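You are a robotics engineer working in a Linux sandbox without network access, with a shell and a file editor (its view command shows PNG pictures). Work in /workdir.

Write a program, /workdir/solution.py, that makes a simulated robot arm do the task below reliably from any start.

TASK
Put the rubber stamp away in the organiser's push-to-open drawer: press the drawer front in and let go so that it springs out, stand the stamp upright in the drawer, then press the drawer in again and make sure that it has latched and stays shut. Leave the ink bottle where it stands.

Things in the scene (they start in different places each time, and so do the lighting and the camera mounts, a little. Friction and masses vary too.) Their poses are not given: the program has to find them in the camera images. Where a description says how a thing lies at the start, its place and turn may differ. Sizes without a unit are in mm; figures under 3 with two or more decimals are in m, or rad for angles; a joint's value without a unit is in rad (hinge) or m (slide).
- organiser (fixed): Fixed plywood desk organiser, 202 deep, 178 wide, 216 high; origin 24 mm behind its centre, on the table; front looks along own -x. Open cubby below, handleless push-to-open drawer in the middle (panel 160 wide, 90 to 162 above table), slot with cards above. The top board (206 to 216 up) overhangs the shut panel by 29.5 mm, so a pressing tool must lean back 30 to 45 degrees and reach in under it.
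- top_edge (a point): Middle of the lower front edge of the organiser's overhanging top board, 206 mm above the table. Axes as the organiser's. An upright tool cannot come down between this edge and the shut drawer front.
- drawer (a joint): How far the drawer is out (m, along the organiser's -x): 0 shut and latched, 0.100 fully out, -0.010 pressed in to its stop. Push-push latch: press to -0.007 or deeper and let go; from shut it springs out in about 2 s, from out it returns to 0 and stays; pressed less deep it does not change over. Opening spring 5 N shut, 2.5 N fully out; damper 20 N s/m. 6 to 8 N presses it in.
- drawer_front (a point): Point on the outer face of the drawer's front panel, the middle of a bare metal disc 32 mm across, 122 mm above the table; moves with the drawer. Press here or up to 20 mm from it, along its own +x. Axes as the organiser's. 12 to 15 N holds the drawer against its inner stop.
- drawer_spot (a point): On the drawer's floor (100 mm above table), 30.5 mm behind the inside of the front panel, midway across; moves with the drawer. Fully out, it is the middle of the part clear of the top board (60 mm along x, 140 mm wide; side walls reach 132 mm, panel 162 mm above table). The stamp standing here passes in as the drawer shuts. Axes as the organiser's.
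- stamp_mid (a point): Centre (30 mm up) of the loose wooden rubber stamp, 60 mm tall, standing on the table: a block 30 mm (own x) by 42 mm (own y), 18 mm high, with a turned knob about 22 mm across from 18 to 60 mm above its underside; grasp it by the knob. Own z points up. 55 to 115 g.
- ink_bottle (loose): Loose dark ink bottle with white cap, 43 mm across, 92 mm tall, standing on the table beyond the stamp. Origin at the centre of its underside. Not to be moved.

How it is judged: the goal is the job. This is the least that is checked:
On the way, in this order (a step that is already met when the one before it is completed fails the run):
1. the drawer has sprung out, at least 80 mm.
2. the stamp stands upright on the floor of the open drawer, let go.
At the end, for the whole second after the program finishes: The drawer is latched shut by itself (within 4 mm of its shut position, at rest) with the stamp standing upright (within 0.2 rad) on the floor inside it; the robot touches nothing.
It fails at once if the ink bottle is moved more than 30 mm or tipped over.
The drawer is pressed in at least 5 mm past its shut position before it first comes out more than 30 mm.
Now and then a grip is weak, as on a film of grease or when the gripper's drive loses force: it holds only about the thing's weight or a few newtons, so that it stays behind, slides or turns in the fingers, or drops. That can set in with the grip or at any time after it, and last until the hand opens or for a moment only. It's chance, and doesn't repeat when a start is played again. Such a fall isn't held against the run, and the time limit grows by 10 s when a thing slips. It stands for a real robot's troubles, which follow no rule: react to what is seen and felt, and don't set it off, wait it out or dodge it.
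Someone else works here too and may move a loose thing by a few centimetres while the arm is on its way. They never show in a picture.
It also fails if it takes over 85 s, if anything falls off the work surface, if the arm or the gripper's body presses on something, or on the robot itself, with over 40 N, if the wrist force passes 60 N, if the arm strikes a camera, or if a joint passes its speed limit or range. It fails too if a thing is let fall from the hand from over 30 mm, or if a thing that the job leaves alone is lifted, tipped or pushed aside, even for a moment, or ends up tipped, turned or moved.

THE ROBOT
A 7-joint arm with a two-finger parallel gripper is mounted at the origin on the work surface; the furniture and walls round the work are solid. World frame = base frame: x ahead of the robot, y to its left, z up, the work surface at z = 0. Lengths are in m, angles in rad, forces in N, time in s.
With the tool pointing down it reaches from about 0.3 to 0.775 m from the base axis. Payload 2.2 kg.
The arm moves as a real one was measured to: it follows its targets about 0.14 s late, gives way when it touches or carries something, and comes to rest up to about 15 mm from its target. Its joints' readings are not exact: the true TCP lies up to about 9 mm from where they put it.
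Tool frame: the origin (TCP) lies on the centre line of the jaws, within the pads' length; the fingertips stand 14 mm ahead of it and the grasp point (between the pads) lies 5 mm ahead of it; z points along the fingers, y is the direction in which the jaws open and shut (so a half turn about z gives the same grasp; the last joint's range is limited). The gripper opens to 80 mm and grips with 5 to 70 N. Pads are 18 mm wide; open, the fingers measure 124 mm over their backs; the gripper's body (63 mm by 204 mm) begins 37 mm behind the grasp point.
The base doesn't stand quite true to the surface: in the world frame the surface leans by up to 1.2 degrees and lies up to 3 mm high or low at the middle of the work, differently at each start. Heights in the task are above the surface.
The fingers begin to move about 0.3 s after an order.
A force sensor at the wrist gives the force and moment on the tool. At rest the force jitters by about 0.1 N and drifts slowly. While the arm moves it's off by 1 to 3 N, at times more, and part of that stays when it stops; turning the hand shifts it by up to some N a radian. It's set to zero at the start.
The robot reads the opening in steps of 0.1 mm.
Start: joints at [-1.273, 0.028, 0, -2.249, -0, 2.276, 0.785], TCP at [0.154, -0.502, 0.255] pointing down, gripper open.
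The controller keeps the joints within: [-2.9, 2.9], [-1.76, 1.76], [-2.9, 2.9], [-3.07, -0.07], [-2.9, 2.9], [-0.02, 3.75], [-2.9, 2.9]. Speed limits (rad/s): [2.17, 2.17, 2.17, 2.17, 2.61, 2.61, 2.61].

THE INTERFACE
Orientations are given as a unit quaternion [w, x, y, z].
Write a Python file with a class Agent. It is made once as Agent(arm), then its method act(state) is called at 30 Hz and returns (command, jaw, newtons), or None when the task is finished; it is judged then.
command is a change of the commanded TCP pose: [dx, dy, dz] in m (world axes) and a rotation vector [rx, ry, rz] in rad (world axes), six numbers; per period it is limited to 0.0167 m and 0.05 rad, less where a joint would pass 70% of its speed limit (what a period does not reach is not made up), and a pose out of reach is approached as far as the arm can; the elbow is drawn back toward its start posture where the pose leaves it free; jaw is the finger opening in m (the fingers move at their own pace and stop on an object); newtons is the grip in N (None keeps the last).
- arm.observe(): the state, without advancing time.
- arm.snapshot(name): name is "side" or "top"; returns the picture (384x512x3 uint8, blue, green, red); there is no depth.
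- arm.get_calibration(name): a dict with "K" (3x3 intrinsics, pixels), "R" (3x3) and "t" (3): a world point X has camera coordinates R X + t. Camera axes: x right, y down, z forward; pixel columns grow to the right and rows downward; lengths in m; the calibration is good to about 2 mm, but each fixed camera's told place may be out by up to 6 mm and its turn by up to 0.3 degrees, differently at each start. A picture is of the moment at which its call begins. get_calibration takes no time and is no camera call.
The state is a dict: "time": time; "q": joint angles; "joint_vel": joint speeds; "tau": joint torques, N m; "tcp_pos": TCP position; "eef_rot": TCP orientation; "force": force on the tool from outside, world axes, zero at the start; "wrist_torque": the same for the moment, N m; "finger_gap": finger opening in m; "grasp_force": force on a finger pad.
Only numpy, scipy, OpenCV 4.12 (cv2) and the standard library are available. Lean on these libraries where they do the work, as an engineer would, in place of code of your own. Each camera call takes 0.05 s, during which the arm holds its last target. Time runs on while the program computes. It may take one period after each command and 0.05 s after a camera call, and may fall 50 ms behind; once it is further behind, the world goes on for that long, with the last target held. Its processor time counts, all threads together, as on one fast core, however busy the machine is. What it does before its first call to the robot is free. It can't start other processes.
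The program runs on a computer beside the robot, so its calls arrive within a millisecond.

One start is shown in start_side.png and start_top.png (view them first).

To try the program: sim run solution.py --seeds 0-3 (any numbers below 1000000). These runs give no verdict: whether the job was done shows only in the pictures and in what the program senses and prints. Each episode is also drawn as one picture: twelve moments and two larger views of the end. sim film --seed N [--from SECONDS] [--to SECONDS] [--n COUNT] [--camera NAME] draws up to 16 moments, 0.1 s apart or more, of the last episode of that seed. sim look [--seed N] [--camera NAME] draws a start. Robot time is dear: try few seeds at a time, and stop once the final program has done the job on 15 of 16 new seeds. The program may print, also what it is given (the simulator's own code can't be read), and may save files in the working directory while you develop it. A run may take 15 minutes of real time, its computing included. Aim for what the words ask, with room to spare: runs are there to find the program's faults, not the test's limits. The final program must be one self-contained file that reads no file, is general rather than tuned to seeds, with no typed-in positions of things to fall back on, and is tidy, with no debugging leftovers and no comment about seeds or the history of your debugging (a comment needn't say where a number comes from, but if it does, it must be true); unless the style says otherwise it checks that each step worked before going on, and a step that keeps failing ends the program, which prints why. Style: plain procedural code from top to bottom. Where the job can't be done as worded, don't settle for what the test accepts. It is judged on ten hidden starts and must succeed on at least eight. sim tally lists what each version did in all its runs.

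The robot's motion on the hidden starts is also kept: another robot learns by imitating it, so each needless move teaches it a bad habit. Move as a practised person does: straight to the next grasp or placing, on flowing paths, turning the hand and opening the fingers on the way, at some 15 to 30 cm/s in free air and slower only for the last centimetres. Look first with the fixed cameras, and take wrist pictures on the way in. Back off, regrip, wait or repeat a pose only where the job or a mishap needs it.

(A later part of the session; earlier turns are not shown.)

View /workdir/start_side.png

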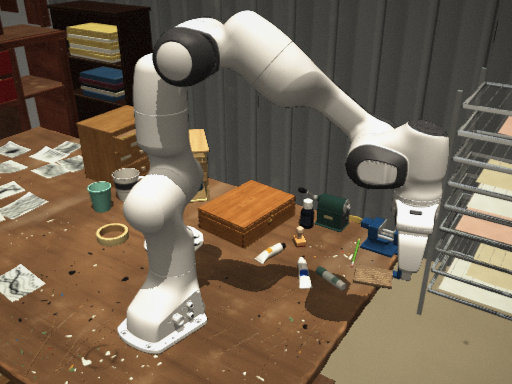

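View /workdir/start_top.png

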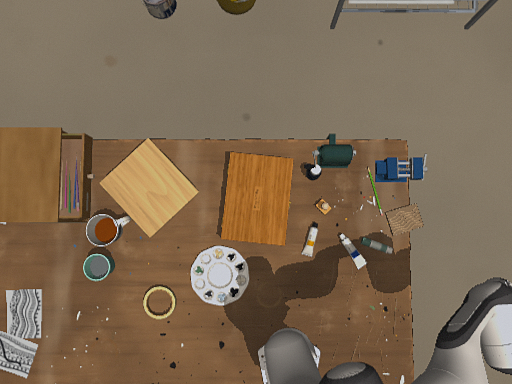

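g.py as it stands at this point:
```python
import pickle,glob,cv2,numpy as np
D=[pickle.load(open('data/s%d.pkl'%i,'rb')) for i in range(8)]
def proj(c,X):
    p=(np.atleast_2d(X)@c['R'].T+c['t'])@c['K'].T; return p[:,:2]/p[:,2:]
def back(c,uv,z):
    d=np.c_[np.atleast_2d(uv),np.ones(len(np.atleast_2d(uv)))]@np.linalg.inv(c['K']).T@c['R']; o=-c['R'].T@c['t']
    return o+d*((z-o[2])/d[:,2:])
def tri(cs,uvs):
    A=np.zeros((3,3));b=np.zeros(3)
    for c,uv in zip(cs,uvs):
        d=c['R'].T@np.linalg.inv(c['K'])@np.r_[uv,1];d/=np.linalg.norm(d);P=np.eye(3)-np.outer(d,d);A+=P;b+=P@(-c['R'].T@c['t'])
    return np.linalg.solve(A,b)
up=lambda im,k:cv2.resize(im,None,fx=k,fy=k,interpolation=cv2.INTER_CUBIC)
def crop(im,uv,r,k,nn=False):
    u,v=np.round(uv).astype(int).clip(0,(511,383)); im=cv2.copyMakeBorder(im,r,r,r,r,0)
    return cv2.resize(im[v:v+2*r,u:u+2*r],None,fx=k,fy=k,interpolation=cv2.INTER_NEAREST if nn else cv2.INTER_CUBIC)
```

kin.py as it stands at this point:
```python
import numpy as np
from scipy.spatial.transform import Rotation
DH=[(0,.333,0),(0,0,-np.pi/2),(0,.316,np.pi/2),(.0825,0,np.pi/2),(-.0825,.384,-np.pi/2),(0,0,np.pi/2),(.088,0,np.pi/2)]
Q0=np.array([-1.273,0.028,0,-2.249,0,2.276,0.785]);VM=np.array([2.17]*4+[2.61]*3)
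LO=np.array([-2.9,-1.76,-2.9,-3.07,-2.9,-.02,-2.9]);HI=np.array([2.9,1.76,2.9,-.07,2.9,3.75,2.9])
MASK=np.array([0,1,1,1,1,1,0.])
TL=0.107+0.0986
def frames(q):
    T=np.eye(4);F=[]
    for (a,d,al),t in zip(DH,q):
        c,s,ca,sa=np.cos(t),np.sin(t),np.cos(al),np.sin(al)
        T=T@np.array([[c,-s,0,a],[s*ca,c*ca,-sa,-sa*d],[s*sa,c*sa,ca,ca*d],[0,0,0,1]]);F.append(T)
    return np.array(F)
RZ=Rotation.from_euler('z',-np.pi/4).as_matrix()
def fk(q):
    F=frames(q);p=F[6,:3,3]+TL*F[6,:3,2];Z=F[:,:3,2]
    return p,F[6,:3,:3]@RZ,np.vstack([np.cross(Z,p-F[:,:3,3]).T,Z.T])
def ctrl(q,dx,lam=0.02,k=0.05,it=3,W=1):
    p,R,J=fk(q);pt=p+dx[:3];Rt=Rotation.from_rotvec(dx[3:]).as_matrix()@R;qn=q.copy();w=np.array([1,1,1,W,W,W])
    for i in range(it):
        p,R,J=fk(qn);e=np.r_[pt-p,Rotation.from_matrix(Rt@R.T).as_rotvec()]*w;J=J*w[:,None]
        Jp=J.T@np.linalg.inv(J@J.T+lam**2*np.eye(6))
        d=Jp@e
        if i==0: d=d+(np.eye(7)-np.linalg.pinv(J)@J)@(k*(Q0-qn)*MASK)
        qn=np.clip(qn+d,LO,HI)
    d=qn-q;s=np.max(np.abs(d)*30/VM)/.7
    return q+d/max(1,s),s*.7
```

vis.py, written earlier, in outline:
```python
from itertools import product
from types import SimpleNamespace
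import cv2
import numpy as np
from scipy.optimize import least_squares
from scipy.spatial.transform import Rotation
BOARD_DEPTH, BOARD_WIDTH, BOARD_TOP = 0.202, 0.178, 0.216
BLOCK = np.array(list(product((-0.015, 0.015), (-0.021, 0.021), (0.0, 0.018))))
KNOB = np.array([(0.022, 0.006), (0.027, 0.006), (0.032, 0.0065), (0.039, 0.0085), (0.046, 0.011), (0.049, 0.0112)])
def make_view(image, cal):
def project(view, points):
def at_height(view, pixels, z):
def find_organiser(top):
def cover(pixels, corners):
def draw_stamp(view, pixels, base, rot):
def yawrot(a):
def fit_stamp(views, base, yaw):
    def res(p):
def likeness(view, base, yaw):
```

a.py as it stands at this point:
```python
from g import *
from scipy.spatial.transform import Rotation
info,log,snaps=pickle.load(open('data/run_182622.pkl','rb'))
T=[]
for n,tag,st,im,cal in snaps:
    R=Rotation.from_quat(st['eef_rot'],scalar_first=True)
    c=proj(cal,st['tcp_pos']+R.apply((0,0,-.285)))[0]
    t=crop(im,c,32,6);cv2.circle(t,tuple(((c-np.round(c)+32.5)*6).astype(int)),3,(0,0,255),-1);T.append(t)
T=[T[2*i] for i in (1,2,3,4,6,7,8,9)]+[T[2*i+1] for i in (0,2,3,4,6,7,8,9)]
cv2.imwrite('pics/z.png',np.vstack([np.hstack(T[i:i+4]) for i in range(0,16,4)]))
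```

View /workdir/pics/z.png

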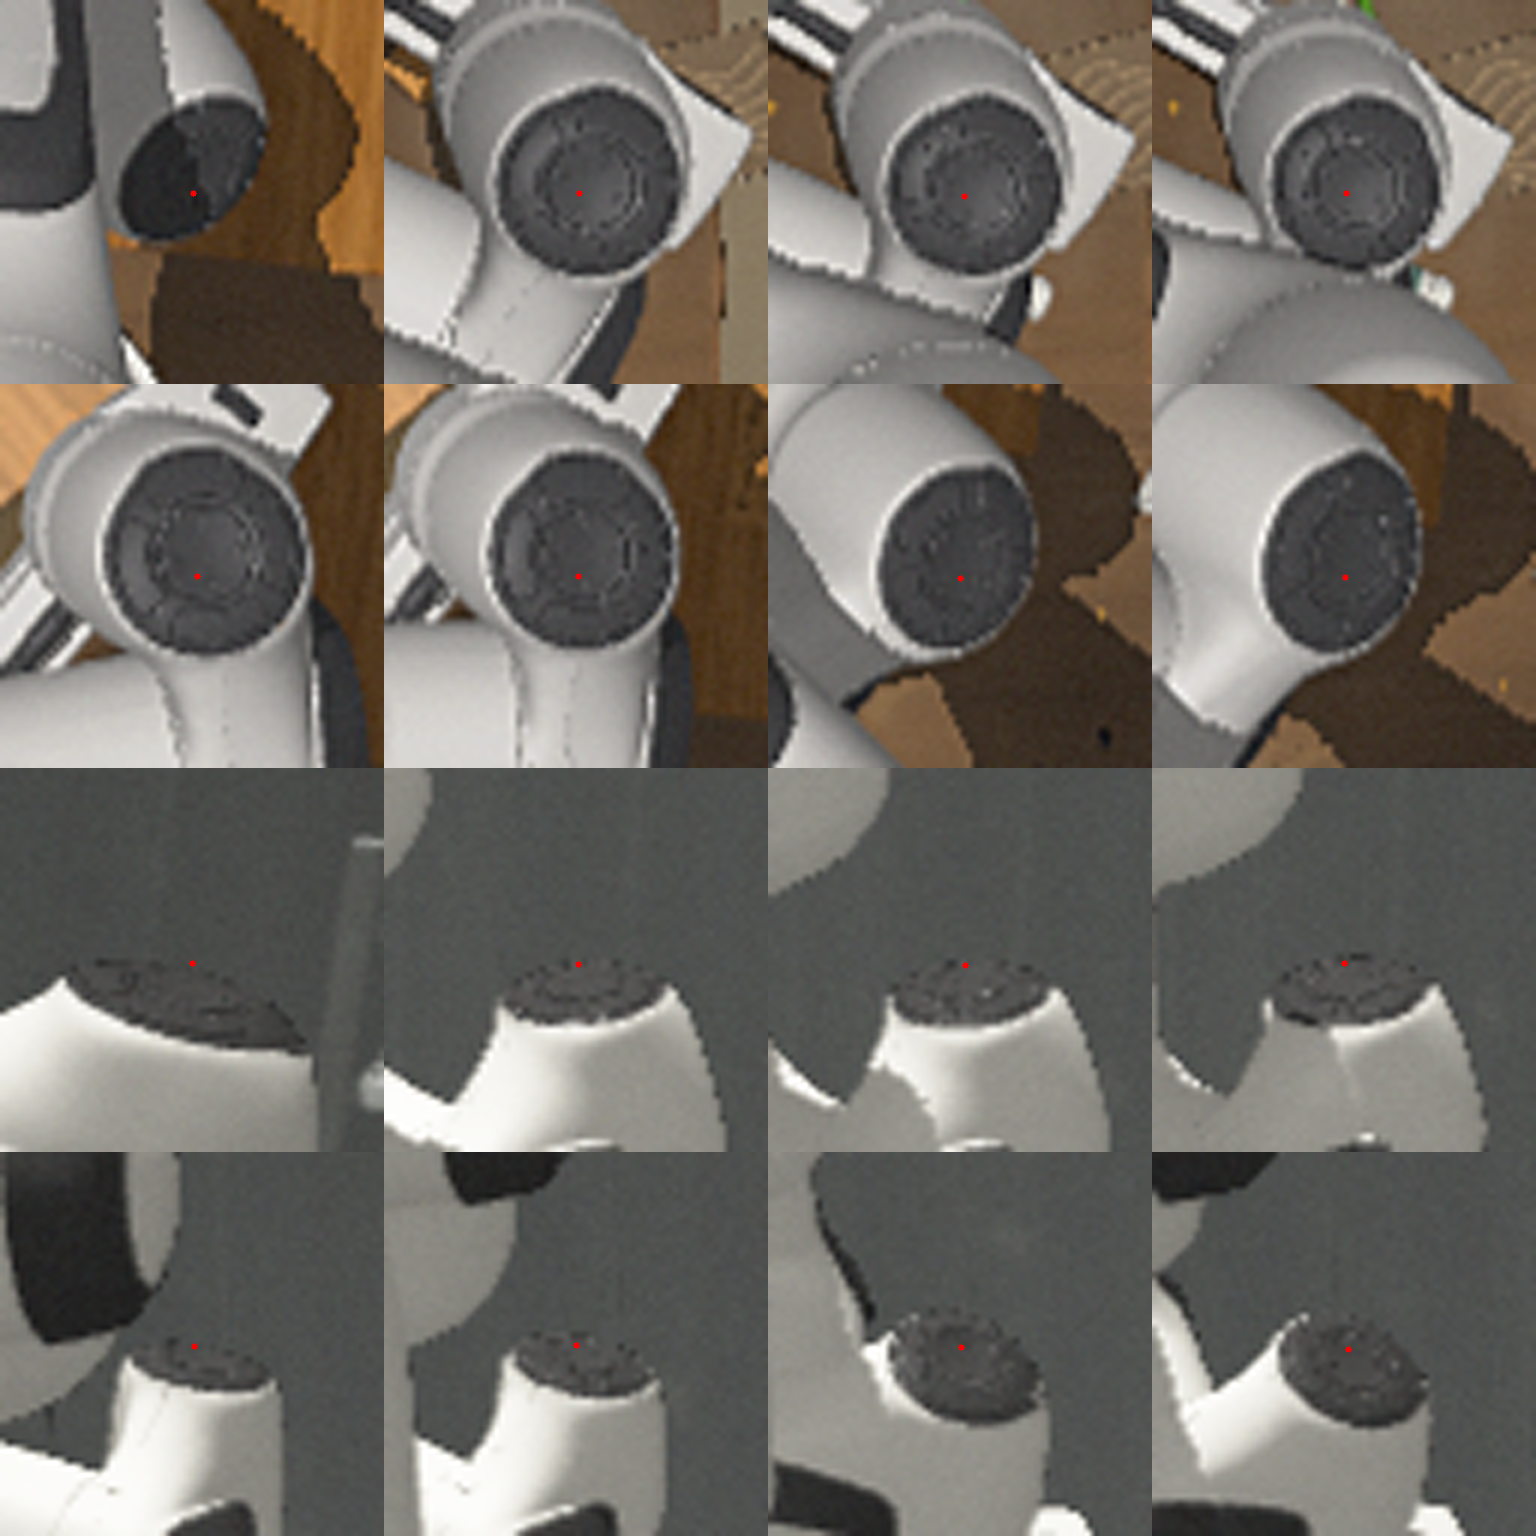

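```bash
cd /workdir; cat > capfit.py <<'E'
from g import *
from kin import frames
from vis import make_view,project
from scipy.ndimage import map_coordinates
from scipy.optimize import least_squares
from scipy.spatial.transform import Rotation
import sys
np.set_printoptions(precision=2,suppress=True,linewidth=200)
A=np.linspace(0,2*np.pi,48,endpoint=False)
def rim(c):
    cx,h,tilt,a,b=c[:5]
    return np.c_[.088+cx+a*np.cos(A)*np.cos(tilt),h-a*np.cos(A)*np.sin(tilt),b*np.sin(A)]
def edges(v,q,c):
    T=frames(q)[5];P=project(v,rim(c)@T[:3,:3].T+T[:3,3])
    t=np.roll(P,-1,0)-np.roll(P,1,0);n=t[:,::-1]*(1,-1)/np.linalg.norm(t,axis=1)[:,None];n*=np.sign(((P-P.mean(0))*n).sum())
    g=cv2.cvtColor(v.image,cv2.COLOR_BGR2GRAY).astype(np.float32)
    S=lambda p:map_coordinates(g,[p[...,1],p[...,0]],order=1,mode='nearest')
    sh=np.mgrid[-8:9,-8:9].reshape(2,-1).T
    sc=np.tanh((S(P+n+sh[:,None])-S(P-n+sh[:,None]))/50).sum(1);s=sh[sc.argmax()]
    d=np.arange(-2.5,2.6,.25);X=P[:,None]+s+d[:,None]*n[:,None]
    G=S(X+.6*n[:,None])-S(X-.6*n[:,None]);ok=G.max(1)>25
    W=np.clip(G-.5*G.max(1,keepdims=True),0,None)+1e-9;e=(W*d).sum(1)/W.sum(1)
    return P+s+e[:,None]*n,n,ok,s
def fit(eps,c):
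  for it in range(2):
    obs=[]
    for k,snaps in enumerate(eps):
        for name,st,im,cal in snaps:
            v=make_view(im,cal);E,n,ok,s=edges(v,st['q'],c)
            if ok.sum()>(28 if name=='top' else 13): obs.append((k,name=='side',v,st['q'],E,n,ok))
    def res(p):
        out=[p[5:]]
        for k,sd,v,q,E,n,ok in obs:
            u=p[5+19*k:24+19*k];T=frames(q+u[:7]*.004)[5];X=rim(p[:5])@T[:3,:3].T+T[:3,3];w=u[7+6*sd:13+6*sd]
            Y=X@v.R.T+v.t;Y=Y+np.cross(w[:3]*.0025,Y)+w[3:]*.003;Y=Y@v.K.T
            out.append(((Y[:,:2]/Y[:,2:]-E)*n).sum(1)[ok]/.5)
        return np.concatenate(out)
    s=least_squares(res,np.r_[c,np.zeros(19*len(eps))],x_scale=np.r_[.001,.001,.03,.001,.001,np.ones(19*len(eps))],loss='soft_l1',max_nfev=15);c=s.x[:5]
    print(len(obs),c*1e3,np.median(np.abs(s.fun))*.5);
  print(s.x[5:].reshape(-1,19));return c
if __name__=='__main__':
    info,log,snaps=pickle.load(open('data/run_182622.pkl','rb'))
    fit([[(n,st,im,cal) for n,tag,st,im,cal in snaps]],np.array([0,.072,.25,.038,.038]))
E
python3 capfit.py
```

```text
19 [  0.18  75.17 190.57  35.07  34.53] 0.2288085442714402
19 [  0.5   73.15 195.8   35.27  33.44] 0.17673716010619506
[[-1.6  -0.14 -0.9   1.8   0.62  0.    0.    0.06  0.27  2.27 -0.29 -1.28 -0.34 -0.44 -0.87  1.76  0.1   1.66  2.39]]
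```

```bash
cd /workdir; cat > solution.py <<'E'
"""Put the rubber stamp away in the organiser's push-to-open drawer.

The job is `put_stamp_away` at the bottom. Whatever moves the arm is a generator that yields one
command per control period. A pose is [x, y, z of the TCP, yaw, lean, tilt]: the hand faces along
`yaw`, leans back from there by `lean` and is tilted sideways by `tilt`. Metres, radians, newtons.
"""
from itertools import product
from types import SimpleNamespace

import cv2
import numpy as np
from scipy.interpolate import BSpline
from scipy.ndimage import map_coordinates
from scipy.optimize import least_squares
from scipy.spatial.transform import Rotation

cv2.setNumThreads(1)

UP = np.array([0.0, 0.0, 1.0])

# Organiser. Depths count inwards from the top board's front edge.
BOARD_DEPTH, BOARD_WIDTH, BOARD_TOP = 0.202, 0.178, 0.216
PANEL_SHUT, PANEL_STOP, PANEL_OUT, PANEL_TOP = 0.0295, 0.0395, -0.0705, 0.162
SPOT_DEPTH, DRAWER_FLOOR = -0.030, 0.100
PRESS_HEIGHT = 0.115

# Stamp, from the middle of its underside: the block's corners, the knob as balls (height, radius).
BLOCK = np.array(list(product((-0.015, 0.015), (-0.021, 0.021), (0.0, 0.018))))
KNOB = np.array([(0.022, 0.006), (0.027, 0.006), (0.032, 0.0065), (0.039, 0.0085), (0.046, 0.011), (0.049, 0.0112)])
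GRASP_HEIGHT = 0.049

# Arm: modified Denavit-Hartenberg rows (a, d, alpha), and the rim of the dark wrist cap on link 6.
LINKS = [(0, 0.333, 0), (0, 0, -np.pi / 2), (0, 0.316, np.pi / 2), (0.0825, 0, np.pi / 2),
         (-0.0825, 0.384, -np.pi / 2), (0, 0, np.pi / 2), (0.088, 0, np.pi / 2)]
JOINT_SPEED = np.array([2.17] * 4 + [2.61] * 3)
TCP_REACH = 0.2056
CAP_CENTRE = np.array([0.0885, 0.0732, 0.0])
CAP_AXES = np.array([[0.0346, -0.0069, 0.0], [0.0, 0.0, 0.0335]])
GRASP_POINT = np.array([0.0, 0.0, 0.005])
TIP_CORNER = np.array([0.009, 0.0, 0.014])

PERIOD, LAG = 1 / 30, 0.14
FAST, SLOW, ACCELERATION = 0.27, 0.04, 0.6
PRESS_LEAN, CARRY_LEAN = np.radians(45), np.radians(12)
PRESS_FORCE, TOUCH_FORCE, GRIP_FORCE = 14.0, 3.5, 30.0
OPEN_GAP, HELD_GAP = 0.056, (0.010, 0.028)
TRIES = 3


class Failure(Exception):
    """A step cannot be done; the message says why."""


def heading(yaw):
    return np.array([np.cos(yaw), np.sin(yaw), 0.0])


def azimuth(point):
    return np.arctan2(point[1], point[0])


def turned(yaw):
    c, s = np.cos(yaw), np.sin(yaw)
    return np.array([[c, -s, 0], [s, c, 0], [0, 0, 1]])


def link_frames(q):
    frames, frame = [], np.eye(4)
    for (a, d, alpha), angle in zip(LINKS, q):
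        c, s, ca, sa = np.cos(angle), np.sin(angle), np.cos(alpha), np.sin(alpha)
        frame = frame @ [[c, -s, 0, a], [s * ca, c * ca, -sa, -sa * d], [s * sa, c * sa, ca, ca * d], [0, 0, 0, 1]]
        frames.append(frame)
    return np.array(frames)


# ---------------------------------------------------------------- seeing

def look(robot, name):
    """A picture with its geometry. `warm` (red against blue) hardly changes with light and shadow."""
    q = robot.arm.observe()["q"]
    image = robot.arm.snapshot(name)
    cal = robot.arm.get_calibration(name)
    blue, red = image[..., 0] + np.float32(4), image[..., 2] + np.float32(4)
    return SimpleNamespace(name=name, image=image, warm=(red - blue) / (red + blue), q=q,
                           grey=cv2.cvtColor(image, cv2.COLOR_BGR2GRAY).astype(np.float32),
                           K=cal["K"], R=cal["R"], t=cal["t"], eye=-cal["R"].T @ cal["t"])


def project(view, points):
    p = (points @ view.R.T + view.t) @ view.K.T
    return p[..., :2] / p[..., 2:]


def at_height(view, pixels, z):
    pixels = np.asarray(pixels, float)
    rays = np.concatenate([pixels, np.ones_like(pixels[..., :1])], -1) @ np.linalg.inv(view.K).T @ view.R
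    return view.eye + rays * (z - view.eye[2]) / rays[..., 2:]


def sample(channel, pixels):
    return map_coordinates(channel, [pixels[..., 1], pixels[..., 0]], order=1, mode="nearest")


def grid_around(centre, radius, step):
    offsets = np.mgrid[-radius:radius:step, -radius:radius:step, 0:1].reshape(3, -1).T
    return centre + offsets[np.linalg.norm(offsets, axis=1) < radius]


def find_organiser(top):
    """The light wooden rectangle of the top board's size; its front is the short side nearer the robot."""
    green = cv2.GaussianBlur(top.image[..., 1], (3, 3), 0)
    boards = []
    for level in range(90, 210, 6):
        mask = ((green > level) & (top.warm > 0.12)).astype(np.uint8)
        mask = cv2.morphologyEx(mask, cv2.MORPH_OPEN, np.ones((3, 3), np.uint8))
        for contour in cv2.findContours(mask, cv2.RETR_EXTERNAL, cv2.CHAIN_APPROX_SIMPLE)[0]:
            if cv2.contourArea(contour) > 2000:
                outline = at_height(top, contour[:, 0], BOARD_TOP)[:, :2].astype(np.float32)
                centre, size, angle = cv2.minAreaRect(outline)
                misfit = (abs(max(size) - BOARD_DEPTH) + abs(min(size) - BOARD_WIDTH)
                          + 0.2 * (1 - cv2.contourArea(outline) / np.prod(size)))
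                boards.append((misfit, centre, np.radians(angle + 90 * (size[1] > size[0]))))
    misfit, centre, yaw = min(boards, default=(np.inf, None, None))
    if misfit > 0.04:
        raise Failure("the organiser is not to be seen")
    yaw = azimuth(heading(yaw) * np.sign(heading(yaw)[:2] @ centre))
    return SimpleNamespace(edge=np.r_[centre, 0] - heading(yaw) * BOARD_DEPTH / 2, yaw=yaw, inward=heading(yaw))


def draw_stamp(view, pixels, base, rot):
    """How much of each pixel the stamp's block and its knob would cover."""
    corners = project(view, base + BLOCK @ rot.T)
    hull = corners[cv2.convexHull(corners.astype(np.float32), returnPoints=False)[:, 0]]
    normals = (np.roll(hull, -1, 0) - hull)[:, ::-1] * (1, -1)
    normals /= np.linalg.norm(normals, axis=1)[:, None]
    off_block = (normals @ pixels.T - (normals * hull).sum(1)[:, None]).max(0)
    centres = project(view, base + KNOB[:, :1] * rot[:, 2])
    radii = KNOB[:, 1:] * view.K[0, 0] / (view.R[2] @ base + view.t[2])
    off_knob = (np.hypot(pixels[:, 0] - centres[:, :1], pixels[:, 1] - centres[:, 1:]) - radii).min(0)
    block, knob = np.clip(0.5 - np.array([off_block, off_knob]) / 1.4, 0, 1)
    if (view.eye - base) @ rot[:, 2] > 0:
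        return block * (1 - knob), knob
    return block, knob * (1 - block)


def square(half):
    return np.mgrid[-half:half + 1, -half:half + 1][::-1].reshape(2, -1).T.astype(float)


def stamp_likeness(view, places, slack):
    """For each place, how much the picture looks like a stamp standing there, give or take `slack` pixels."""
    middle = places.mean(0)
    pixels = project(view, places + 0.025 * UP).clip(0, (511, 383))
    low, high = np.floor(pixels.min(0)).astype(int), np.ceil(pixels.max(0)).astype(int)
    warm = np.pad(view.warm.clip(0.1, 0.7), 12, "edge")[low[1]:high[1] + 25, low[0]:high[0] + 25]
    matches = []
    for yaw in np.arange(4) * np.pi / 4:
        block, knob = draw_stamp(view, square(12) + project(view, middle + 0.025 * UP), middle, turned(yaw))
        template = (block - 0.7 * knob).reshape(25, 25).astype(np.float32)
        matches.append(cv2.matchTemplate(warm, template, cv2.TM_CCOEFF_NORMED))
    return sample(cv2.dilate(np.max(matches, 0), np.ones((2 * slack + 1,) * 2, np.uint8)), pixels - low)


def fit_stamp(views, guess):
    """Fit the standing stamp's outline. `skew` is how far the side camera's picture is out sideways;
    one view alone keeps that and the height."""
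    def bases(p):
        return [p[:3] + (p[4] * view.R[0] if view.name == "side" else 0) for view in views]

    def drawn(p):
        return [draw_stamp(view, px, base, turned(p[3])) for view, px, base in zip(views, pixels, bases(p))]

    def residuals(x):
        p[free] = x
        rows = []
        for (block, knob), picture, ground in zip(drawn(p), pictures, grounds):
            rest = picture - ground * (1 - block - knob)
            shades = [part @ rest / (part @ part + 1e-6) for part in (block, knob)]
            rows.append(rest - block * max(shades[0], 0.35) - knob * min(shades[1], 0.28))
        return np.concatenate(rows)

    p = np.r_[guess.base, guess.yaw, guess.skew]
    free = [0, 1, 2, 3, 4] if len(views) > 1 else [0, 1, 3]
    scale = np.array([0.003, 0.003, 0.003, 0.2, 0.003])[free]
    pixels = [square(15) + np.round(project(view, base + 0.025 * UP)) for view, base in zip(views, bases(p))]
    pictures = [sample(view.warm, px) for view, px in zip(views, pixels)]
    grounds = [np.median(picture) for picture in pictures]

    def fit(start):
        return least_squares(residuals, start, x_scale=scale, loss="soft_l1", f_scale=0.04, ftol=1e-3, max_nfev=10)

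    start = p[free]
    turn = np.equal(free, 3) * np.pi / 3
    p[free] = min((fit(start + i * turn) for i in range(3)), key=lambda result: result.cost).x

    # Once more against the true surroundings, so that neighbouring things do not pull at the outline.
    zones = [cv2.dilate((block + knob > 0.2).reshape(31, 31).astype(np.uint8), np.ones((5, 5), np.uint8))
             for block, knob in drawn(p)]
    grounds = [cv2.inpaint((picture.reshape(31, 31) * 200 + 60).clip(0, 255).astype(np.uint8), zone, 3,
                           cv2.INPAINT_TELEA).ravel() / 200 - 0.3 for picture, zone in zip(pictures, zones)]
    result = fit(p[free])
    p[free] = result.x
    unexplained = [(row ** 2).sum() / (((picture - ground) ** 2).sum() + 1e-9)
                   for row, picture, ground in zip(np.split(result.fun, len(views)), pictures, grounds)]
    return SimpleNamespace(base=p[:3], yaw=p[3], skew=p[4], match=1 - np.mean(unexplained))


def find_stamp(views, places, skew=0.0):
    """The stamp standing at one of `places`, or None."""
    scores = sum(stamp_likeness(view, places + (view.name == "side") * skew * view.R[0], 5 if i else 0)
                 for i, view in enumerate(views))
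    for _ in range(3):
        place = places[scores.argmax()]
        stamp = fit_stamp(views, SimpleNamespace(base=place, yaw=0.0, skew=skew))
        if stamp.match > 0.5:
            return stamp
        scores[np.linalg.norm(places - place, axis=1) < 0.03] = -np.inf
    return None


def stamp_is_there(view, stamp):
    places = grid_around(stamp.base + (view.name == "side") * stamp.skew * view.R[0], 0.06, 0.002)
    scores = stamp_likeness(view, places, 0)
    return scores.max() > 0.4 and np.linalg.norm(places[scores.argmax()] - places.mean(0)) < 0.007


def cap_shift(view):
    """The wrist cap's place by the joint readings, and the pixel where it is in fact seen (None if hidden)."""
    frame = link_frames(view.q)[5]
    angles = np.linspace(0, 2 * np.pi, 48, endpoint=False)
    rim = (CAP_CENTRE + np.c_[np.cos(angles), np.sin(angles)] @ CAP_AXES) @ frame[:3, :3].T + frame[:3, 3]
    outline = project(view, rim)
    normals = (np.roll(outline, -1, 0) - np.roll(outline, 1, 0))[:, ::-1] * (1, -1)
    normals *= np.sign(((outline - outline.mean(0)) * normals).sum()) / np.linalg.norm(normals, axis=1)[:, None]

    def rise(pixels):
        return sample(view.grey, pixels + 0.7 * normals) - sample(view.grey, pixels - 0.7 * normals)

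    shifts = square(9)
    shift = shifts[np.tanh(rise(outline + shifts[:, None]) / 50).sum(1).argmax()]
    steps = np.arange(-2.5, 2.6, 0.25)
    rises = rise(outline + shift + steps[:, None, None] * normals)
    sharp = rises.max(0) > 25
    if sharp.sum() < (28 if view.name == "top" else 13):
        return None
    weights = (rises - rises.max(0) / 2).clip(0)[:, sharp]
    edges = steps @ weights / weights.sum(0)
    shift = shift + least_squares(lambda s: normals[sharp] @ s - edges, (0, 0), loss="soft_l1", f_scale=0.5).x
    return rim.mean(0), project(view, rim.mean(0)) + shift


def update_eye_error(robot, top, side=None):
    """How far the cameras see the hand from where the joints put it: sideways by `top`, in height by `side`."""
    error = robot.eye_error
    seen_top, seen_side = cap_shift(top), cap_shift(side) if side else None

    def residuals(e):
        rows = [(e - error) / 0.02]
        if seen_top:
            rows.append(project(top, seen_top[0] + e) - seen_top[1])
        if seen_side:
            rows.append((project(side, seen_side[0] + e) - seen_side[1])[1:])
        return np.concatenate(rows)

    robot.eye_error = least_squares(residuals, error, x_scale=0.003).x


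def find_obstacles(top, side, stamp):
    """Points near the stamp that may be taken up: at the height of the hand's body, and of the fingers."""
    def marked(view, mask, height):
        mask = cv2.morphologyEx(mask.astype(np.uint8), cv2.MORPH_OPEN, np.ones((3, 3), np.uint8))
        return sample(mask, project(view, places + height * UP)) > 0

    places = grid_around(stamp.base, 0.16, 0.004)
    places = places[np.linalg.norm(places - stamp.base, axis=1) > 0.035]
    wood = [np.median(sample(view.warm, project(view, places))) for view in (top, side)]
    tall = np.zeros(len(places), bool)
    for height in (0.070, 0.085):
        tall |= marked(top, top.warm < wood[0] - 0.18, height) & marked(side, side.warm < wood[1] - 0.18, height)
    low = tall | marked(top, top.warm > wood[0] + 0.13, 0.06)
    return places[tall], places[low]


def drawer_shows(top, first_top, organiser):
    """Where the top edge of the drawer's panel stands out against the first picture: a depth, or None."""
    depths = np.arange(-0.100, -0.002, 0.002)
    across = np.linspace(-0.07, 0.07, 29)[:, None] * heading(organiser.yaw + np.pi / 2)
    pixels = project(top, organiser.edge + PANEL_TOP * UP + depths[:, None, None] * organiser.inward + across)
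    now, before = (np.log(sample(view.grey, pixels) + 5) for view in (top, first_top))
    change = np.where(sample(top.warm, pixels) > 0.12, now - before, np.nan)
    return depths, np.ma.median(np.ma.masked_invalid(change), axis=1).filled(0)


# ---------------------------------------------------------------- moving

def tool_rot(pose):
    return Rotation.from_euler("ZYX", [pose[3], -pose[4], np.pi + pose[5]])


def pose_with(tool_point, place, yaw, lean, tilt=0.0):
    """The pose that puts a point of the tool at `place`."""
    pose = np.r_[place, yaw, lean, tilt]
    pose[:3] -= tool_rot(pose).apply(tool_point)
    return pose


def shifted(pose, by):
    return pose + np.r_[by, 0, 0, 0]


def twist(start, end):
    return np.r_[end[:3] - start[:3], (tool_rot(end) * tool_rot(start).inv()).as_rotvec()]


def tick(robot, pose):
    """One period towards `pose`. A slow trim removes the arm's sag and friction, except along a contact."""
    state = robot.state
    robot.trail = robot.trail[-11:] + [np.r_[state["time"], pose]]
    times, *columns = np.transpose(robot.trail)
    due = np.array([np.interp(state["time"] - LAG, times, column) for column in columns])
    actual = Rotation.from_quat(state["eef_rot"], scalar_first=True)
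    error = np.r_[due[:3] - state["tcp_pos"], (tool_rot(due) * actual.inv()).as_rotvec()]
    error[:3] -= robot.contact * (robot.contact @ error[:3])
    limit = np.repeat([0.06, 0.25], 3)
    robot.trim = np.clip(robot.trim + 2.5 * PERIOD * error, -limit, limit)

    aim = robot.trim + 0.4 * error
    move = pose[:3] + aim[:3] - robot.sent_pos
    turn = (Rotation.from_rotvec(aim[3:]) * tool_rot(pose) * robot.sent_rot.inv()).as_rotvec()
    command = np.r_[move, turn]
    command /= max(1, load(robot, command) / 1.15)
    robot.sent_pos = robot.sent_pos + command[:3]
    robot.sent_rot = Rotation.from_rotvec(command[3:]) * robot.sent_rot
    robot.pose = pose
    robot.state = yield command, robot.jaw, GRIP_FORCE


def load(robot, command):
    """A command's share of what one period can safely take: the controller drops any excess."""
    frames = link_frames(robot.state["q"] + LAG * robot.state["joint_vel"])
    axes, origins = frames[:, :3, 2], frames[:, :3, 3]
    jacobian = np.vstack([np.cross(axes, origins[6] + TCP_REACH * axes[6] - origins).T, axes.T])
    joints = jacobian.T @ np.linalg.solve(jacobian @ jacobian.T + 1e-4 * np.eye(6), command)
    return max(np.abs(joints / JOINT_SPEED).max() / PERIOD / 0.55,
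               np.linalg.norm(command[:3]) / 0.014, np.linalg.norm(command[3:]) / 0.042)


def route(robot, poses, speed=FAST, end_speed=0.0, creep=0.0):
    """Poses along a curve that rounds the corners at `poses` and ends at the last. It carries on from
    the present motion, and covers the last `creep` metres at `end_speed`."""
    metric = np.array([1, 1, 1, 0.2, 0.2, 0.2])
    pace = np.linalg.norm(robot.velocity * metric)
    points = np.vstack([robot.pose] + ([robot.pose + 0.15 * robot.velocity] if pace > 0.05 else []) + list(poses))
    degree = min(3, len(points) - 1)
    knots = np.r_[np.zeros(degree), np.linspace(0, 1, len(points) - degree + 1), np.ones(degree)]
    curve = BSpline(knots, points, degree)(np.linspace(0, 1, 200))
    lengths = np.r_[0, np.cumsum(np.linalg.norm(np.diff(curve, axis=0) * metric, axis=1) + 1e-9)]

    def along(length):
        return np.array([np.interp(length, lengths, column) for column in curve.T])

    done, last = 0.0, robot.state["time"] - PERIOD
    while done < lengths[-1]:
        elapsed, last = min(robot.state["time"] - last, 2 * PERIOD), robot.state["time"]
        braking = np.sqrt(end_speed ** 2 + 2 * ACCELERATION * max(lengths[-1] - creep - done, 0))
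        pace = min(pace + ACCELERATION * PERIOD, max(speed, pace - ACCELERATION * PERIOD), braking + 0.002)
        step = pace * elapsed
        step /= max(1, load(robot, twist(along(done), along(done + step))))
        pace = min(pace, step / PERIOD)
        robot.velocity = (along(done + step) - along(done)) / step * pace
        done += step
        yield along(done)
    if not end_speed:
        robot.velocity = np.zeros(6)


def follow(robot, path, until=lambda: False):
    """Go along `path`; True if `until` came first, in which case the path can be taken up again."""
    for pose in path:
        yield from tick(robot, pose)
        if until():
            return True
    return False


def wait(robot, seconds, until=lambda: False):
    robot.velocity = np.zeros(6)
    end = robot.state["time"] + seconds
    while robot.state["time"] < end and not until():
        yield from tick(robot, robot.pose)


def distance_to(robot, pose):
    return np.linalg.norm(robot.pose[:3] - pose[:3])


def holding(robot):
    return HELD_GAP[0] < robot.state["finger_gap"] < HELD_GAP[1]


# ---------------------------------------------------------------- the job

def place_in(organiser, depth, height):
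    return organiser.edge - organiser.eye_error + depth * organiser.inward + height * UP


def press_pose(organiser, depth, height=PRESS_HEIGHT, lean=PRESS_LEAN):
    """The shut fingertips at `depth`. A hand that leans straight towards the base has its wrist
    stretched and near a singularity; a little sideways tilt keeps it away from there."""
    off_radial = organiser.yaw - azimuth(organiser.edge)
    tilt = np.sign(off_radial) * np.clip(0.7 * (np.radians(17) - abs(off_radial)), 0, np.radians(8))
    return pose_with(TIP_CORNER, place_in(organiser, depth, height), organiser.yaw, lean, tilt * lean / PRESS_LEAN)


def press_to_stop(robot, organiser, free_force):
    """Push on until the drawer is against its inner stop; gives the depth reached."""
    def stopped():
        return (free_force - robot.state["force"]) @ organiser.inward > PRESS_FORCE

    robot.contact = organiser.inward
    felt = yield from follow(robot, route(robot, [press_pose(organiser, PANEL_STOP + 0.045)], SLOW, SLOW), stopped)
    yield from wait(robot, 0.2)
    depth = (robot.state["tcp_pos"] - press_pose(organiser, 0)[:3]) @ organiser.inward
    print("press", felt, round(depth, 4), (free_force - robot.state["force"]) @ organiser.inward)
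    return depth if felt and abs(depth - PANEL_STOP) < 0.015 else None


def let_go(robot, organiser, onward):
    """Draw the fingertips back from the panel and carry on through the poses `onward`; gives the path's rest."""
    path = route(robot, [press_pose(organiser, PANEL_SHUT - 0.010), press_pose(organiser, -0.020, 0.135)] + onward)
    behind = press_pose(organiser, PANEL_SHUT - 0.020)
    yield from follow(robot, path, lambda: (robot.pose - behind)[:3] @ organiser.inward < 0)
    robot.contact = np.zeros(3)
    return path


def choose_yaw(stamp, obstacles, organiser):
    """The hand's yaw for the grasp: clear of the neighbours, with the block short along the drawer."""
    def clearance(points, yaw, back, front, half_width):
        local = (points - stamp.base) @ turned(yaw)
        gaps = np.c_[np.maximum(back - local[:, 0], local[:, 0] - front), np.abs(local[:, 1]) - half_width]
        return (np.linalg.norm(gaps.clip(0), axis=1) + gaps.max(1).clip(None, 0)).min(initial=1.0)

    def cost(yaw):
        body = clearance(obstacles[0], yaw, -0.042, 0.024, 0.104)
        fingers = clearance(obstacles[1], yaw, -0.015, 0.012, OPEN_GAP / 2 + 0.022)
        return (4 * max(0.020 - body, 0) + 4 * max(0.012 - fingers, 0)
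                + half_depth(stamp, yaw) + 0.004 * (yaw - organiser.yaw / 2) ** 2)

    return min(azimuth(stamp.base) + np.radians(np.arange(-80, 101, 4)), key=cost)


def half_depth(stamp, yaw):
    return (BLOCK @ turned(stamp.yaw).T @ heading(yaw)).max()


def grasp_pose(robot, stamp, yaw):
    return pose_with(GRASP_POINT, stamp.base - robot.eye_error + GRASP_HEIGHT * UP, yaw, CARRY_LEAN)


def put_stamp_away(robot):
    top, side = first_top, first_side = look(robot, "top"), look(robot, "side")
    organiser = find_organiser(top)
    organiser.eye_error = np.zeros(3)
    reach = grid_around(np.zeros(3), 0.8, 0.003)
    stamp = find_stamp([top, side], reach[(reach[:, 0] > 0.1) & (np.linalg.norm(reach, axis=1) > 0.28)])
    if not stamp:
        raise Failure("the stamp is not to be seen")
    print(organiser, stamp)
    robot.info = dict(edge=organiser.edge.copy(), yaw=organiser.yaw)

    robot.tag = "approach"
    robot.jaw = 0.0
    bearing = (2 * azimuth(robot.pose) + azimuth(organiser.edge)) / 3 + 0.2
    swing = np.r_[0.52 * heading(bearing) + robot.pose[2] * UP, bearing + 0.3, 0.35, 0]
    near = shifted(press_pose(organiser, -0.08, 0.19, 0.7), 0.06 * heading(organiser.yaw - np.pi / 2))
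    before = press_pose(organiser, -0.045)
    path = route(robot, [swing, near, before, press_pose(organiser, 0.012)], FAST, SLOW)
    yield from follow(robot, path, lambda: distance_to(robot, before) < 0.20)
    update_eye_error(robot, look(robot, "top"))
    print("eye", robot.eye_error)
    organiser.eye_error = robot.eye_error
    yield from follow(robot, path, lambda: distance_to(robot, before) < 0.13)
    yield from follow(robot, route(robot, [shifted(press_pose(organiser, -0.05), 0.01 * UP), press_pose(organiser, -0.025), press_pose(organiser, 0.012)], FAST, SLOW, 0.005))
    robot.tag = "press"
    depth = yield from press_to_stop(robot, organiser, robot.state["force"])
    if depth is None:
        raise Failure("no stop")
    organiser.eye_error = organiser.eye_error - (depth - PANEL_STOP) * organiser.inward
    top, side = look(robot, "top"), look(robot, "side")
    print("there", stamp_is_there(top, stamp), stamp_is_there(side, stamp))
    if not stamp_is_there(top, stamp):
        stamp = find_stamp([top, side], grid_around(stamp.base, 0.1, 0.003), stamp.skew)
        print(stamp)
    obstacles = find_obstacles(first_top, first_side, stamp)
    yaw = choose_yaw(stamp, obstacles, organiser)
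    print("yaw", yaw, half_depth(stamp, yaw))
    robot.tag = "fetch"
    grasp = grasp_pose(robot, stamp, yaw)
    path = yield from let_go(robot, organiser, [press_pose(organiser, -0.06, 0.23, 0.5), shifted(grasp, 0.15 * UP), shifted(grasp, 0.05 * UP)])
    robot.jaw = OPEN_GAP
    yield from follow(robot, path, lambda: distance_to(robot, grasp) < 0.15)
    top = look(robot, "top")
    yield from follow(robot, path, lambda: distance_to(robot, grasp) < 0.11)
    side = look(robot, "side")
    update_eye_error(robot, top, side)
    print("eye", robot.eye_error, stamp_is_there(side, stamp))
    if not stamp_is_there(side, stamp):
        stamp = find_stamp([side], grid_around(stamp.base, 0.08, 0.002), stamp.skew) or stamp
        yaw = choose_yaw(stamp, obstacles, organiser)
        print(stamp, yaw)
    grasp = grasp_pose(robot, stamp, yaw)
    robot.tag = "descend"
    f0 = robot.state["force"]
    hit = yield from follow(robot, route(robot, [shifted(grasp, 0.06 * UP), shifted(grasp, 0.03 * UP), grasp], 0.15, SLOW, 0.015), lambda: (robot.state["force"] - f0)[2] > 8)
    if hit:
        raise Failure("bump")
    robot.tag = "close"
    robot.jaw = 0.0
    yield from wait(robot, 0.2)
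    look(robot, "top"), look(robot, "side")
    yield from wait(robot, 1.2, lambda: robot.state["grasp_force"] > 0.8 * GRIP_FORCE)
    print("gap", robot.state["finger_gap"], robot.state["tcp_pos"] - grasp[:3])
    robot.tag = "carry"
    depth = SPOT_DEPTH + (half_depth(stamp, yaw) - 0.015) / 2

    def over(height):
        return pose_with(GRASP_POINT, place_in(organiser, depth, height + GRASP_HEIGHT), organiser.yaw, CARRY_LEAN)

    aside = shifted(over(0.19), 0.10 * heading(organiser.yaw - np.pi / 2) - 0.02 * organiser.inward)
    path = route(robot, [shifted(grasp, 0.08 * UP), shifted(grasp, 0.14 * UP), aside, over(0.195), over(0.17), over(DRAWER_FLOOR + 0.02)], FAST, SLOW)
    if (yield from follow(robot, path, lambda: not holding(robot))):
        yield from wait(robot, 0.7)
        look(robot, "top"), look(robot, "side")
        raise Failure("dropped")
    robot.tag = "lower"
    f0 = robot.state["force"]
    robot.contact = UP
    felt = yield from follow(robot, route(robot, [over(DRAWER_FLOOR - 0.025)], SLOW, SLOW), lambda: (robot.state["force"] - f0)[2] > TOUCH_FORCE)
    print("floor", felt, robot.state["tcp_pos"] - over(DRAWER_FLOOR)[:3])
    robot.tag = "release"
    robot.jaw = 0.045
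    yield from wait(robot, 1.0, lambda: robot.state["finger_gap"] > 0.034)
    robot.contact = np.zeros(3)
    robot.tag = "round"
    ready = press_pose(organiser, PANEL_OUT - 0.022, PRESS_HEIGHT, 0.55)
    path = route(robot, [over(0.15), shifted(over(0.17), -0.03 * organiser.inward), press_pose(organiser, PANEL_OUT - 0.04, 0.20, 0.35), press_pose(organiser, PANEL_OUT - 0.04, PRESS_HEIGHT, 0.52), ready], 0.2, SLOW)
    yield from follow(robot, path, lambda: robot.pose[2] > 0.19)
    robot.jaw = 0.0
    yield from follow(robot, path)
    top = look(robot, "top")
    print(find_stamp([top], grid_around(organiser.edge + depth * organiser.inward + DRAWER_FLOOR * UP, 0.03, 0.002)))
    robot.tag = "push"
    f0 = robot.state["force"]
    robot.contact = organiser.inward
    yield from follow(robot, route(robot, [press_pose(organiser, PANEL_SHUT)], 0.09, SLOW), lambda: (f0 - robot.state["force"]) @ organiser.inward > PRESS_FORCE)
    depth = yield from press_to_stop(robot, organiser, f0)
    robot.tag = "leave"
    path = yield from let_go(robot, organiser, [press_pose(organiser, -0.08, 0.2, 0.6)])
    yield from follow(robot, path)
    yield from wait(robot, 0.5)
    look(robot, "top")


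class Agent:
    def __init__(self, arm):
        self.arm = arm
        self.job = None

    def act(self, state):
        try:
            if self.job:
                return self.job.send(state)
            rot = Rotation.from_quat(state["eef_rot"], scalar_first=True)
            self.robot = SimpleNamespace(
                arm=self.arm, state=state, jaw=state["finger_gap"], sent_pos=state["tcp_pos"], sent_rot=rot,
                pose=np.r_[state["tcp_pos"], azimuth(rot.apply((1, 0, 0))), 0, 0], velocity=np.zeros(6),
                trail=[], trim=np.zeros(6), contact=np.zeros(3), eye_error=np.zeros(3))
            self.job = put_stamp_away(self.robot)
            return next(self.job)
        except StopIteration:
            return None
        except Failure as failure:
            print(f"Stopped: {failure}")
            return None
E
cat > wrap.py <<'E'

import pickle, time as _time
np.set_printoptions(precision=4, suppress=True, linewidth=200)
class _Arm:
    def __init__(s,arm,out): s.a=arm; s.out=out
    def observe(s): s.st=s.a.observe(); return s.st
    def get_calibration(s,n): return s.a.get_calibration(n)
    def snapshot(s,n):
        im=s.a.snapshot(n); s.out(('snap',n,s.st,im,s.a.get_calibration(n))); return im
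_Agent=Agent
class Agent(_Agent):
    def __init__(s,arm):
        s.f=open('/workdir/data/r_%d.pk'%(-arm.get_calibration('side')['t'][0]*1e6),'wb')
        print('log',s.f.name)
        _Agent.__init__(s,_Arm(arm,s.out))
    def out(s,x): pickle.dump(x,s.f); s.f.flush()
    def act(s,state):
        c=_Agent.act(s,state); r=s.robot
        g=s.job; names=[]
        while g is not None and hasattr(g,'gi_code'): names.append(g.gi_code.co_name); g=g.gi_yieldfrom
        s.out(('log',dict(state,ref=r.pose,sent=r.sent_pos,sent_rot=r.sent_rot.as_quat(),trim=r.trim,tag=getattr(r,'tag','/'.join(names[1:-1])),jaw=r.jaw,cmd=c,info=getattr(r,'info',None))))
        return c
E
cat > rd.py <<'E'
import pickle,numpy as np
def read(f):
    f=open(f if '/' in f else 'data/r_%s.pk'%f,'rb');log=[];sn=[]
    while True:
        try:x=pickle.load(f)
        except Exception: break
        (log.append(x[1]) if x[0]=='log' else sn.append(x[1:]))
    return log,sn
class Fake:
    def __init__(s,sn): s.sn=sn;s.arm=s
    def observe(s): return s.sn[1]
    def snapshot(s,n): return s.sn[2]
    def get_calibration(s,n): return s.sn[3]
def view(sn):
    import solution; return solution.look(Fake(sn),sn[0])
E
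cat > a.py <<'E'
from g import D,crop
from rd import *
from solution import *
import time
np.set_printoptions(precision=4,suppress=True,linewidth=150)
print(tool_rot([0,0,0,0,.785,.1]).apply((0,0,1)))
T=[]
for d in D:
    top,side=[view((n,d['st'],*d[n])) for n in('top','side')]
    t=time.time();o=find_organiser(top);reach = grid_around(np.zeros(3), 0.8, 0.003)
    s = find_stamp([top, side], reach[(reach[:, 0] > 0.1) & (np.linalg.norm(reach, axis=1) > 0.28)]);print(s,time.time()-t)
    t=time.time();print(find_stamp([side],grid_around(s.base+(.02,.01,0),.08,.002),s.skew),time.time()-t)
    t=time.time();print(stamp_is_there(top,s),stamp_is_there(side,s),time.time()-t)
    t=time.time();ob=find_obstacles(top,side,s);y=choose_yaw(s,ob,o);print(np.degrees(y),half_depth(s,y),time.time()-t)
    im=cv2.resize(top.image,None,fx=3,fy=3)
    for P,h,c in((ob[1],.06,(0,255,255)),(ob[0],.08,(0,0,255))):
        for p in project(top,P+h*UP): cv2.circle(im,tuple((p*3+1).astype(int)),1,c,-1)
    b=np.array([[-.042,-.104,.085],[.024,-.104,.085],[.024,.104,.085],[-.042,.104,.085]])@turned(y).T+s.base
    cv2.polylines(im,[(project(top,b)*3).astype(np.int32)],True,(0,255,0))
    T.append(crop(im[::1],(0,0),1,1)*0 if 0 else im[400:800,800:1200])
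cv2.imwrite('pics/z.png',np.vstack([np.hstack(T[:4]),np.hstack(T[4:])]))
E
OMP_NUM_THREADS=1 python3 a.py
```

View /workdir/pics/z.png

```text
[ 0.7033  0.0998 -0.7039]
namespace(base=array([ 0.4334, -0.226 , -0.009 ]), yaw=np.float64(0.8126891517383299), skew=np.float64(-0.007147445181646627), match=np.float64(0.8538129572665325)) 0.1469120979309082
namespace(base=array([ 0.4334, -0.226 , -0.009 ]), yaw=np.float64(0.8380218570502654), skew=np.float64(-0.007147445181646627), match=np.float64(0.9293983190775883)) 0.02233266830444336
True True 0.0033774375915527344
20.456611152821043 0.02271064393129489 0.008208274841308594
namespace(base=array([ 0.4422, -0.0616, -0.0031]), yaw=np.float64(0.3771721847555716), skew=np.float64(0.013363023069686182), match=np.float64(0.7808187483679001)) 0.12830471992492676
namespace(base=array([ 0.4416, -0.0617, -0.0031]), yaw=np.float64(0.4566814877050632), skew=np.float64(0.013363023069686182), match=np.float64(0.828867887952334)) 0.027428865432739258
True True 0.0037751197814941406
12.068298745126107 0.018273670774621338 0.011690616607666016
namespace(base=array([ 0.4751, -0.1534,  0.0033]), yaw=np.float64(2.678527490158846), skew=np.float64(-0.007241065871690805), match=np.float64(0.7669215104300513)) 0.13006997108459473
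namespace(base=array([ 0.4751, -0.1534,  0.0033]), yaw=np.float64(2.6248595116199076), skew=np.float64(-0.007241065871690805), match=np.float64(0.749651810319975)) 0.022235631942749023
True True 0.0034470558166503906
2.1012193993477943 0.023228733675529335 0.010505914688110352
namespace(base=array([ 0.4557, -0.1222, -0.0017]), yaw=np.float64(1.2940523078143618), skew=np.float64(-0.0034969962641583406), match=np.float64(0.6564763281153261)) 0.1257929801940918
namespace(base=array([ 0.4556, -0.1222, -0.0017]), yaw=np.float64(1.2210552491301572), skew=np.float64(-0.0034969962641583406), match=np.float64(0.6332400797008585)) 0.01693415641784668
True True 0.003612995147705078
32.99149884237745 0.02511375820528493 0.00986790657043457
namespace(base=array([ 0.4236, -0.2006,  0.0039]), yaw=np.float64(1.2791100430014388), skew=np.float64(0.004545514740548367), match=np.float64(0.7005932525064039)) 0.12133908271789551
namespace(base=array([ 0.4235, -0.2007,  0.0039]), yaw=np.float64(1.2774403195783537), skew=np.float64(0.004545514740548367), match=np.float64(0.837037446935086)) 0.0158538818359375
True True 0.003287076950073242
-17.34172389321145 0.02116348835884607 0.008790254592895508
namespace(base=array([ 0.4029, -0.2363, -0.0019]), yaw=np.float64(2.517545776345058), skew=np.float64(3.448013752722971e-06), match=np.float64(0.7441552680627612)) 0.11798262596130371
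namespace(base=array([ 0.4031, -0.2362, -0.0019]), yaw=np.float64(-0.663238173919507), skew=np.float64(3.448013752722971e-06), match=np.float64(0.7866836388535924)) 0.023751497268676758
True True 0.0031464099884033203
-34.388294851427226 0.015496699742606692 0.007411956787109375
namespace(base=array([ 0.4446, -0.1157,  0.0102]), yaw=np.float64(0.5943942981703074), skew=np.float64(-0.0014302815336158122), match=np.float64(0.811738519783237)) 0.12338662147521973
namespace(base=array([ 0.4444, -0.1158,  0.0102]), yaw=np.float64(0.6072467736979777), skew=np.float64(-0.0014302815336158122), match=np.float64(0.8767805738978066)) 0.029584169387817383
True True 0.0035598278045654297
21.41738239053538 0.019231448402691104 0.008965015411376953
namespace(base=array([ 0.495 , -0.1519, -0.0001]), yaw=np.float64(1.1856074289988063), skew=np.float64(-0.005647836795354305), match=np.float64(0.6255845907248553)) 0.138380765914917
namespace(base=array([ 0.4939, -0.1513, -0.0001]), yaw=np.float64(1.1370250219955096), skew=np.float64(-0.005647836795354305), match=np.float64(0.5564548215671299)) 0.023158788681030273
True True 0.003522157669067383
-17.065597899585978 0.02222836312514362 0.010981321334838867
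```

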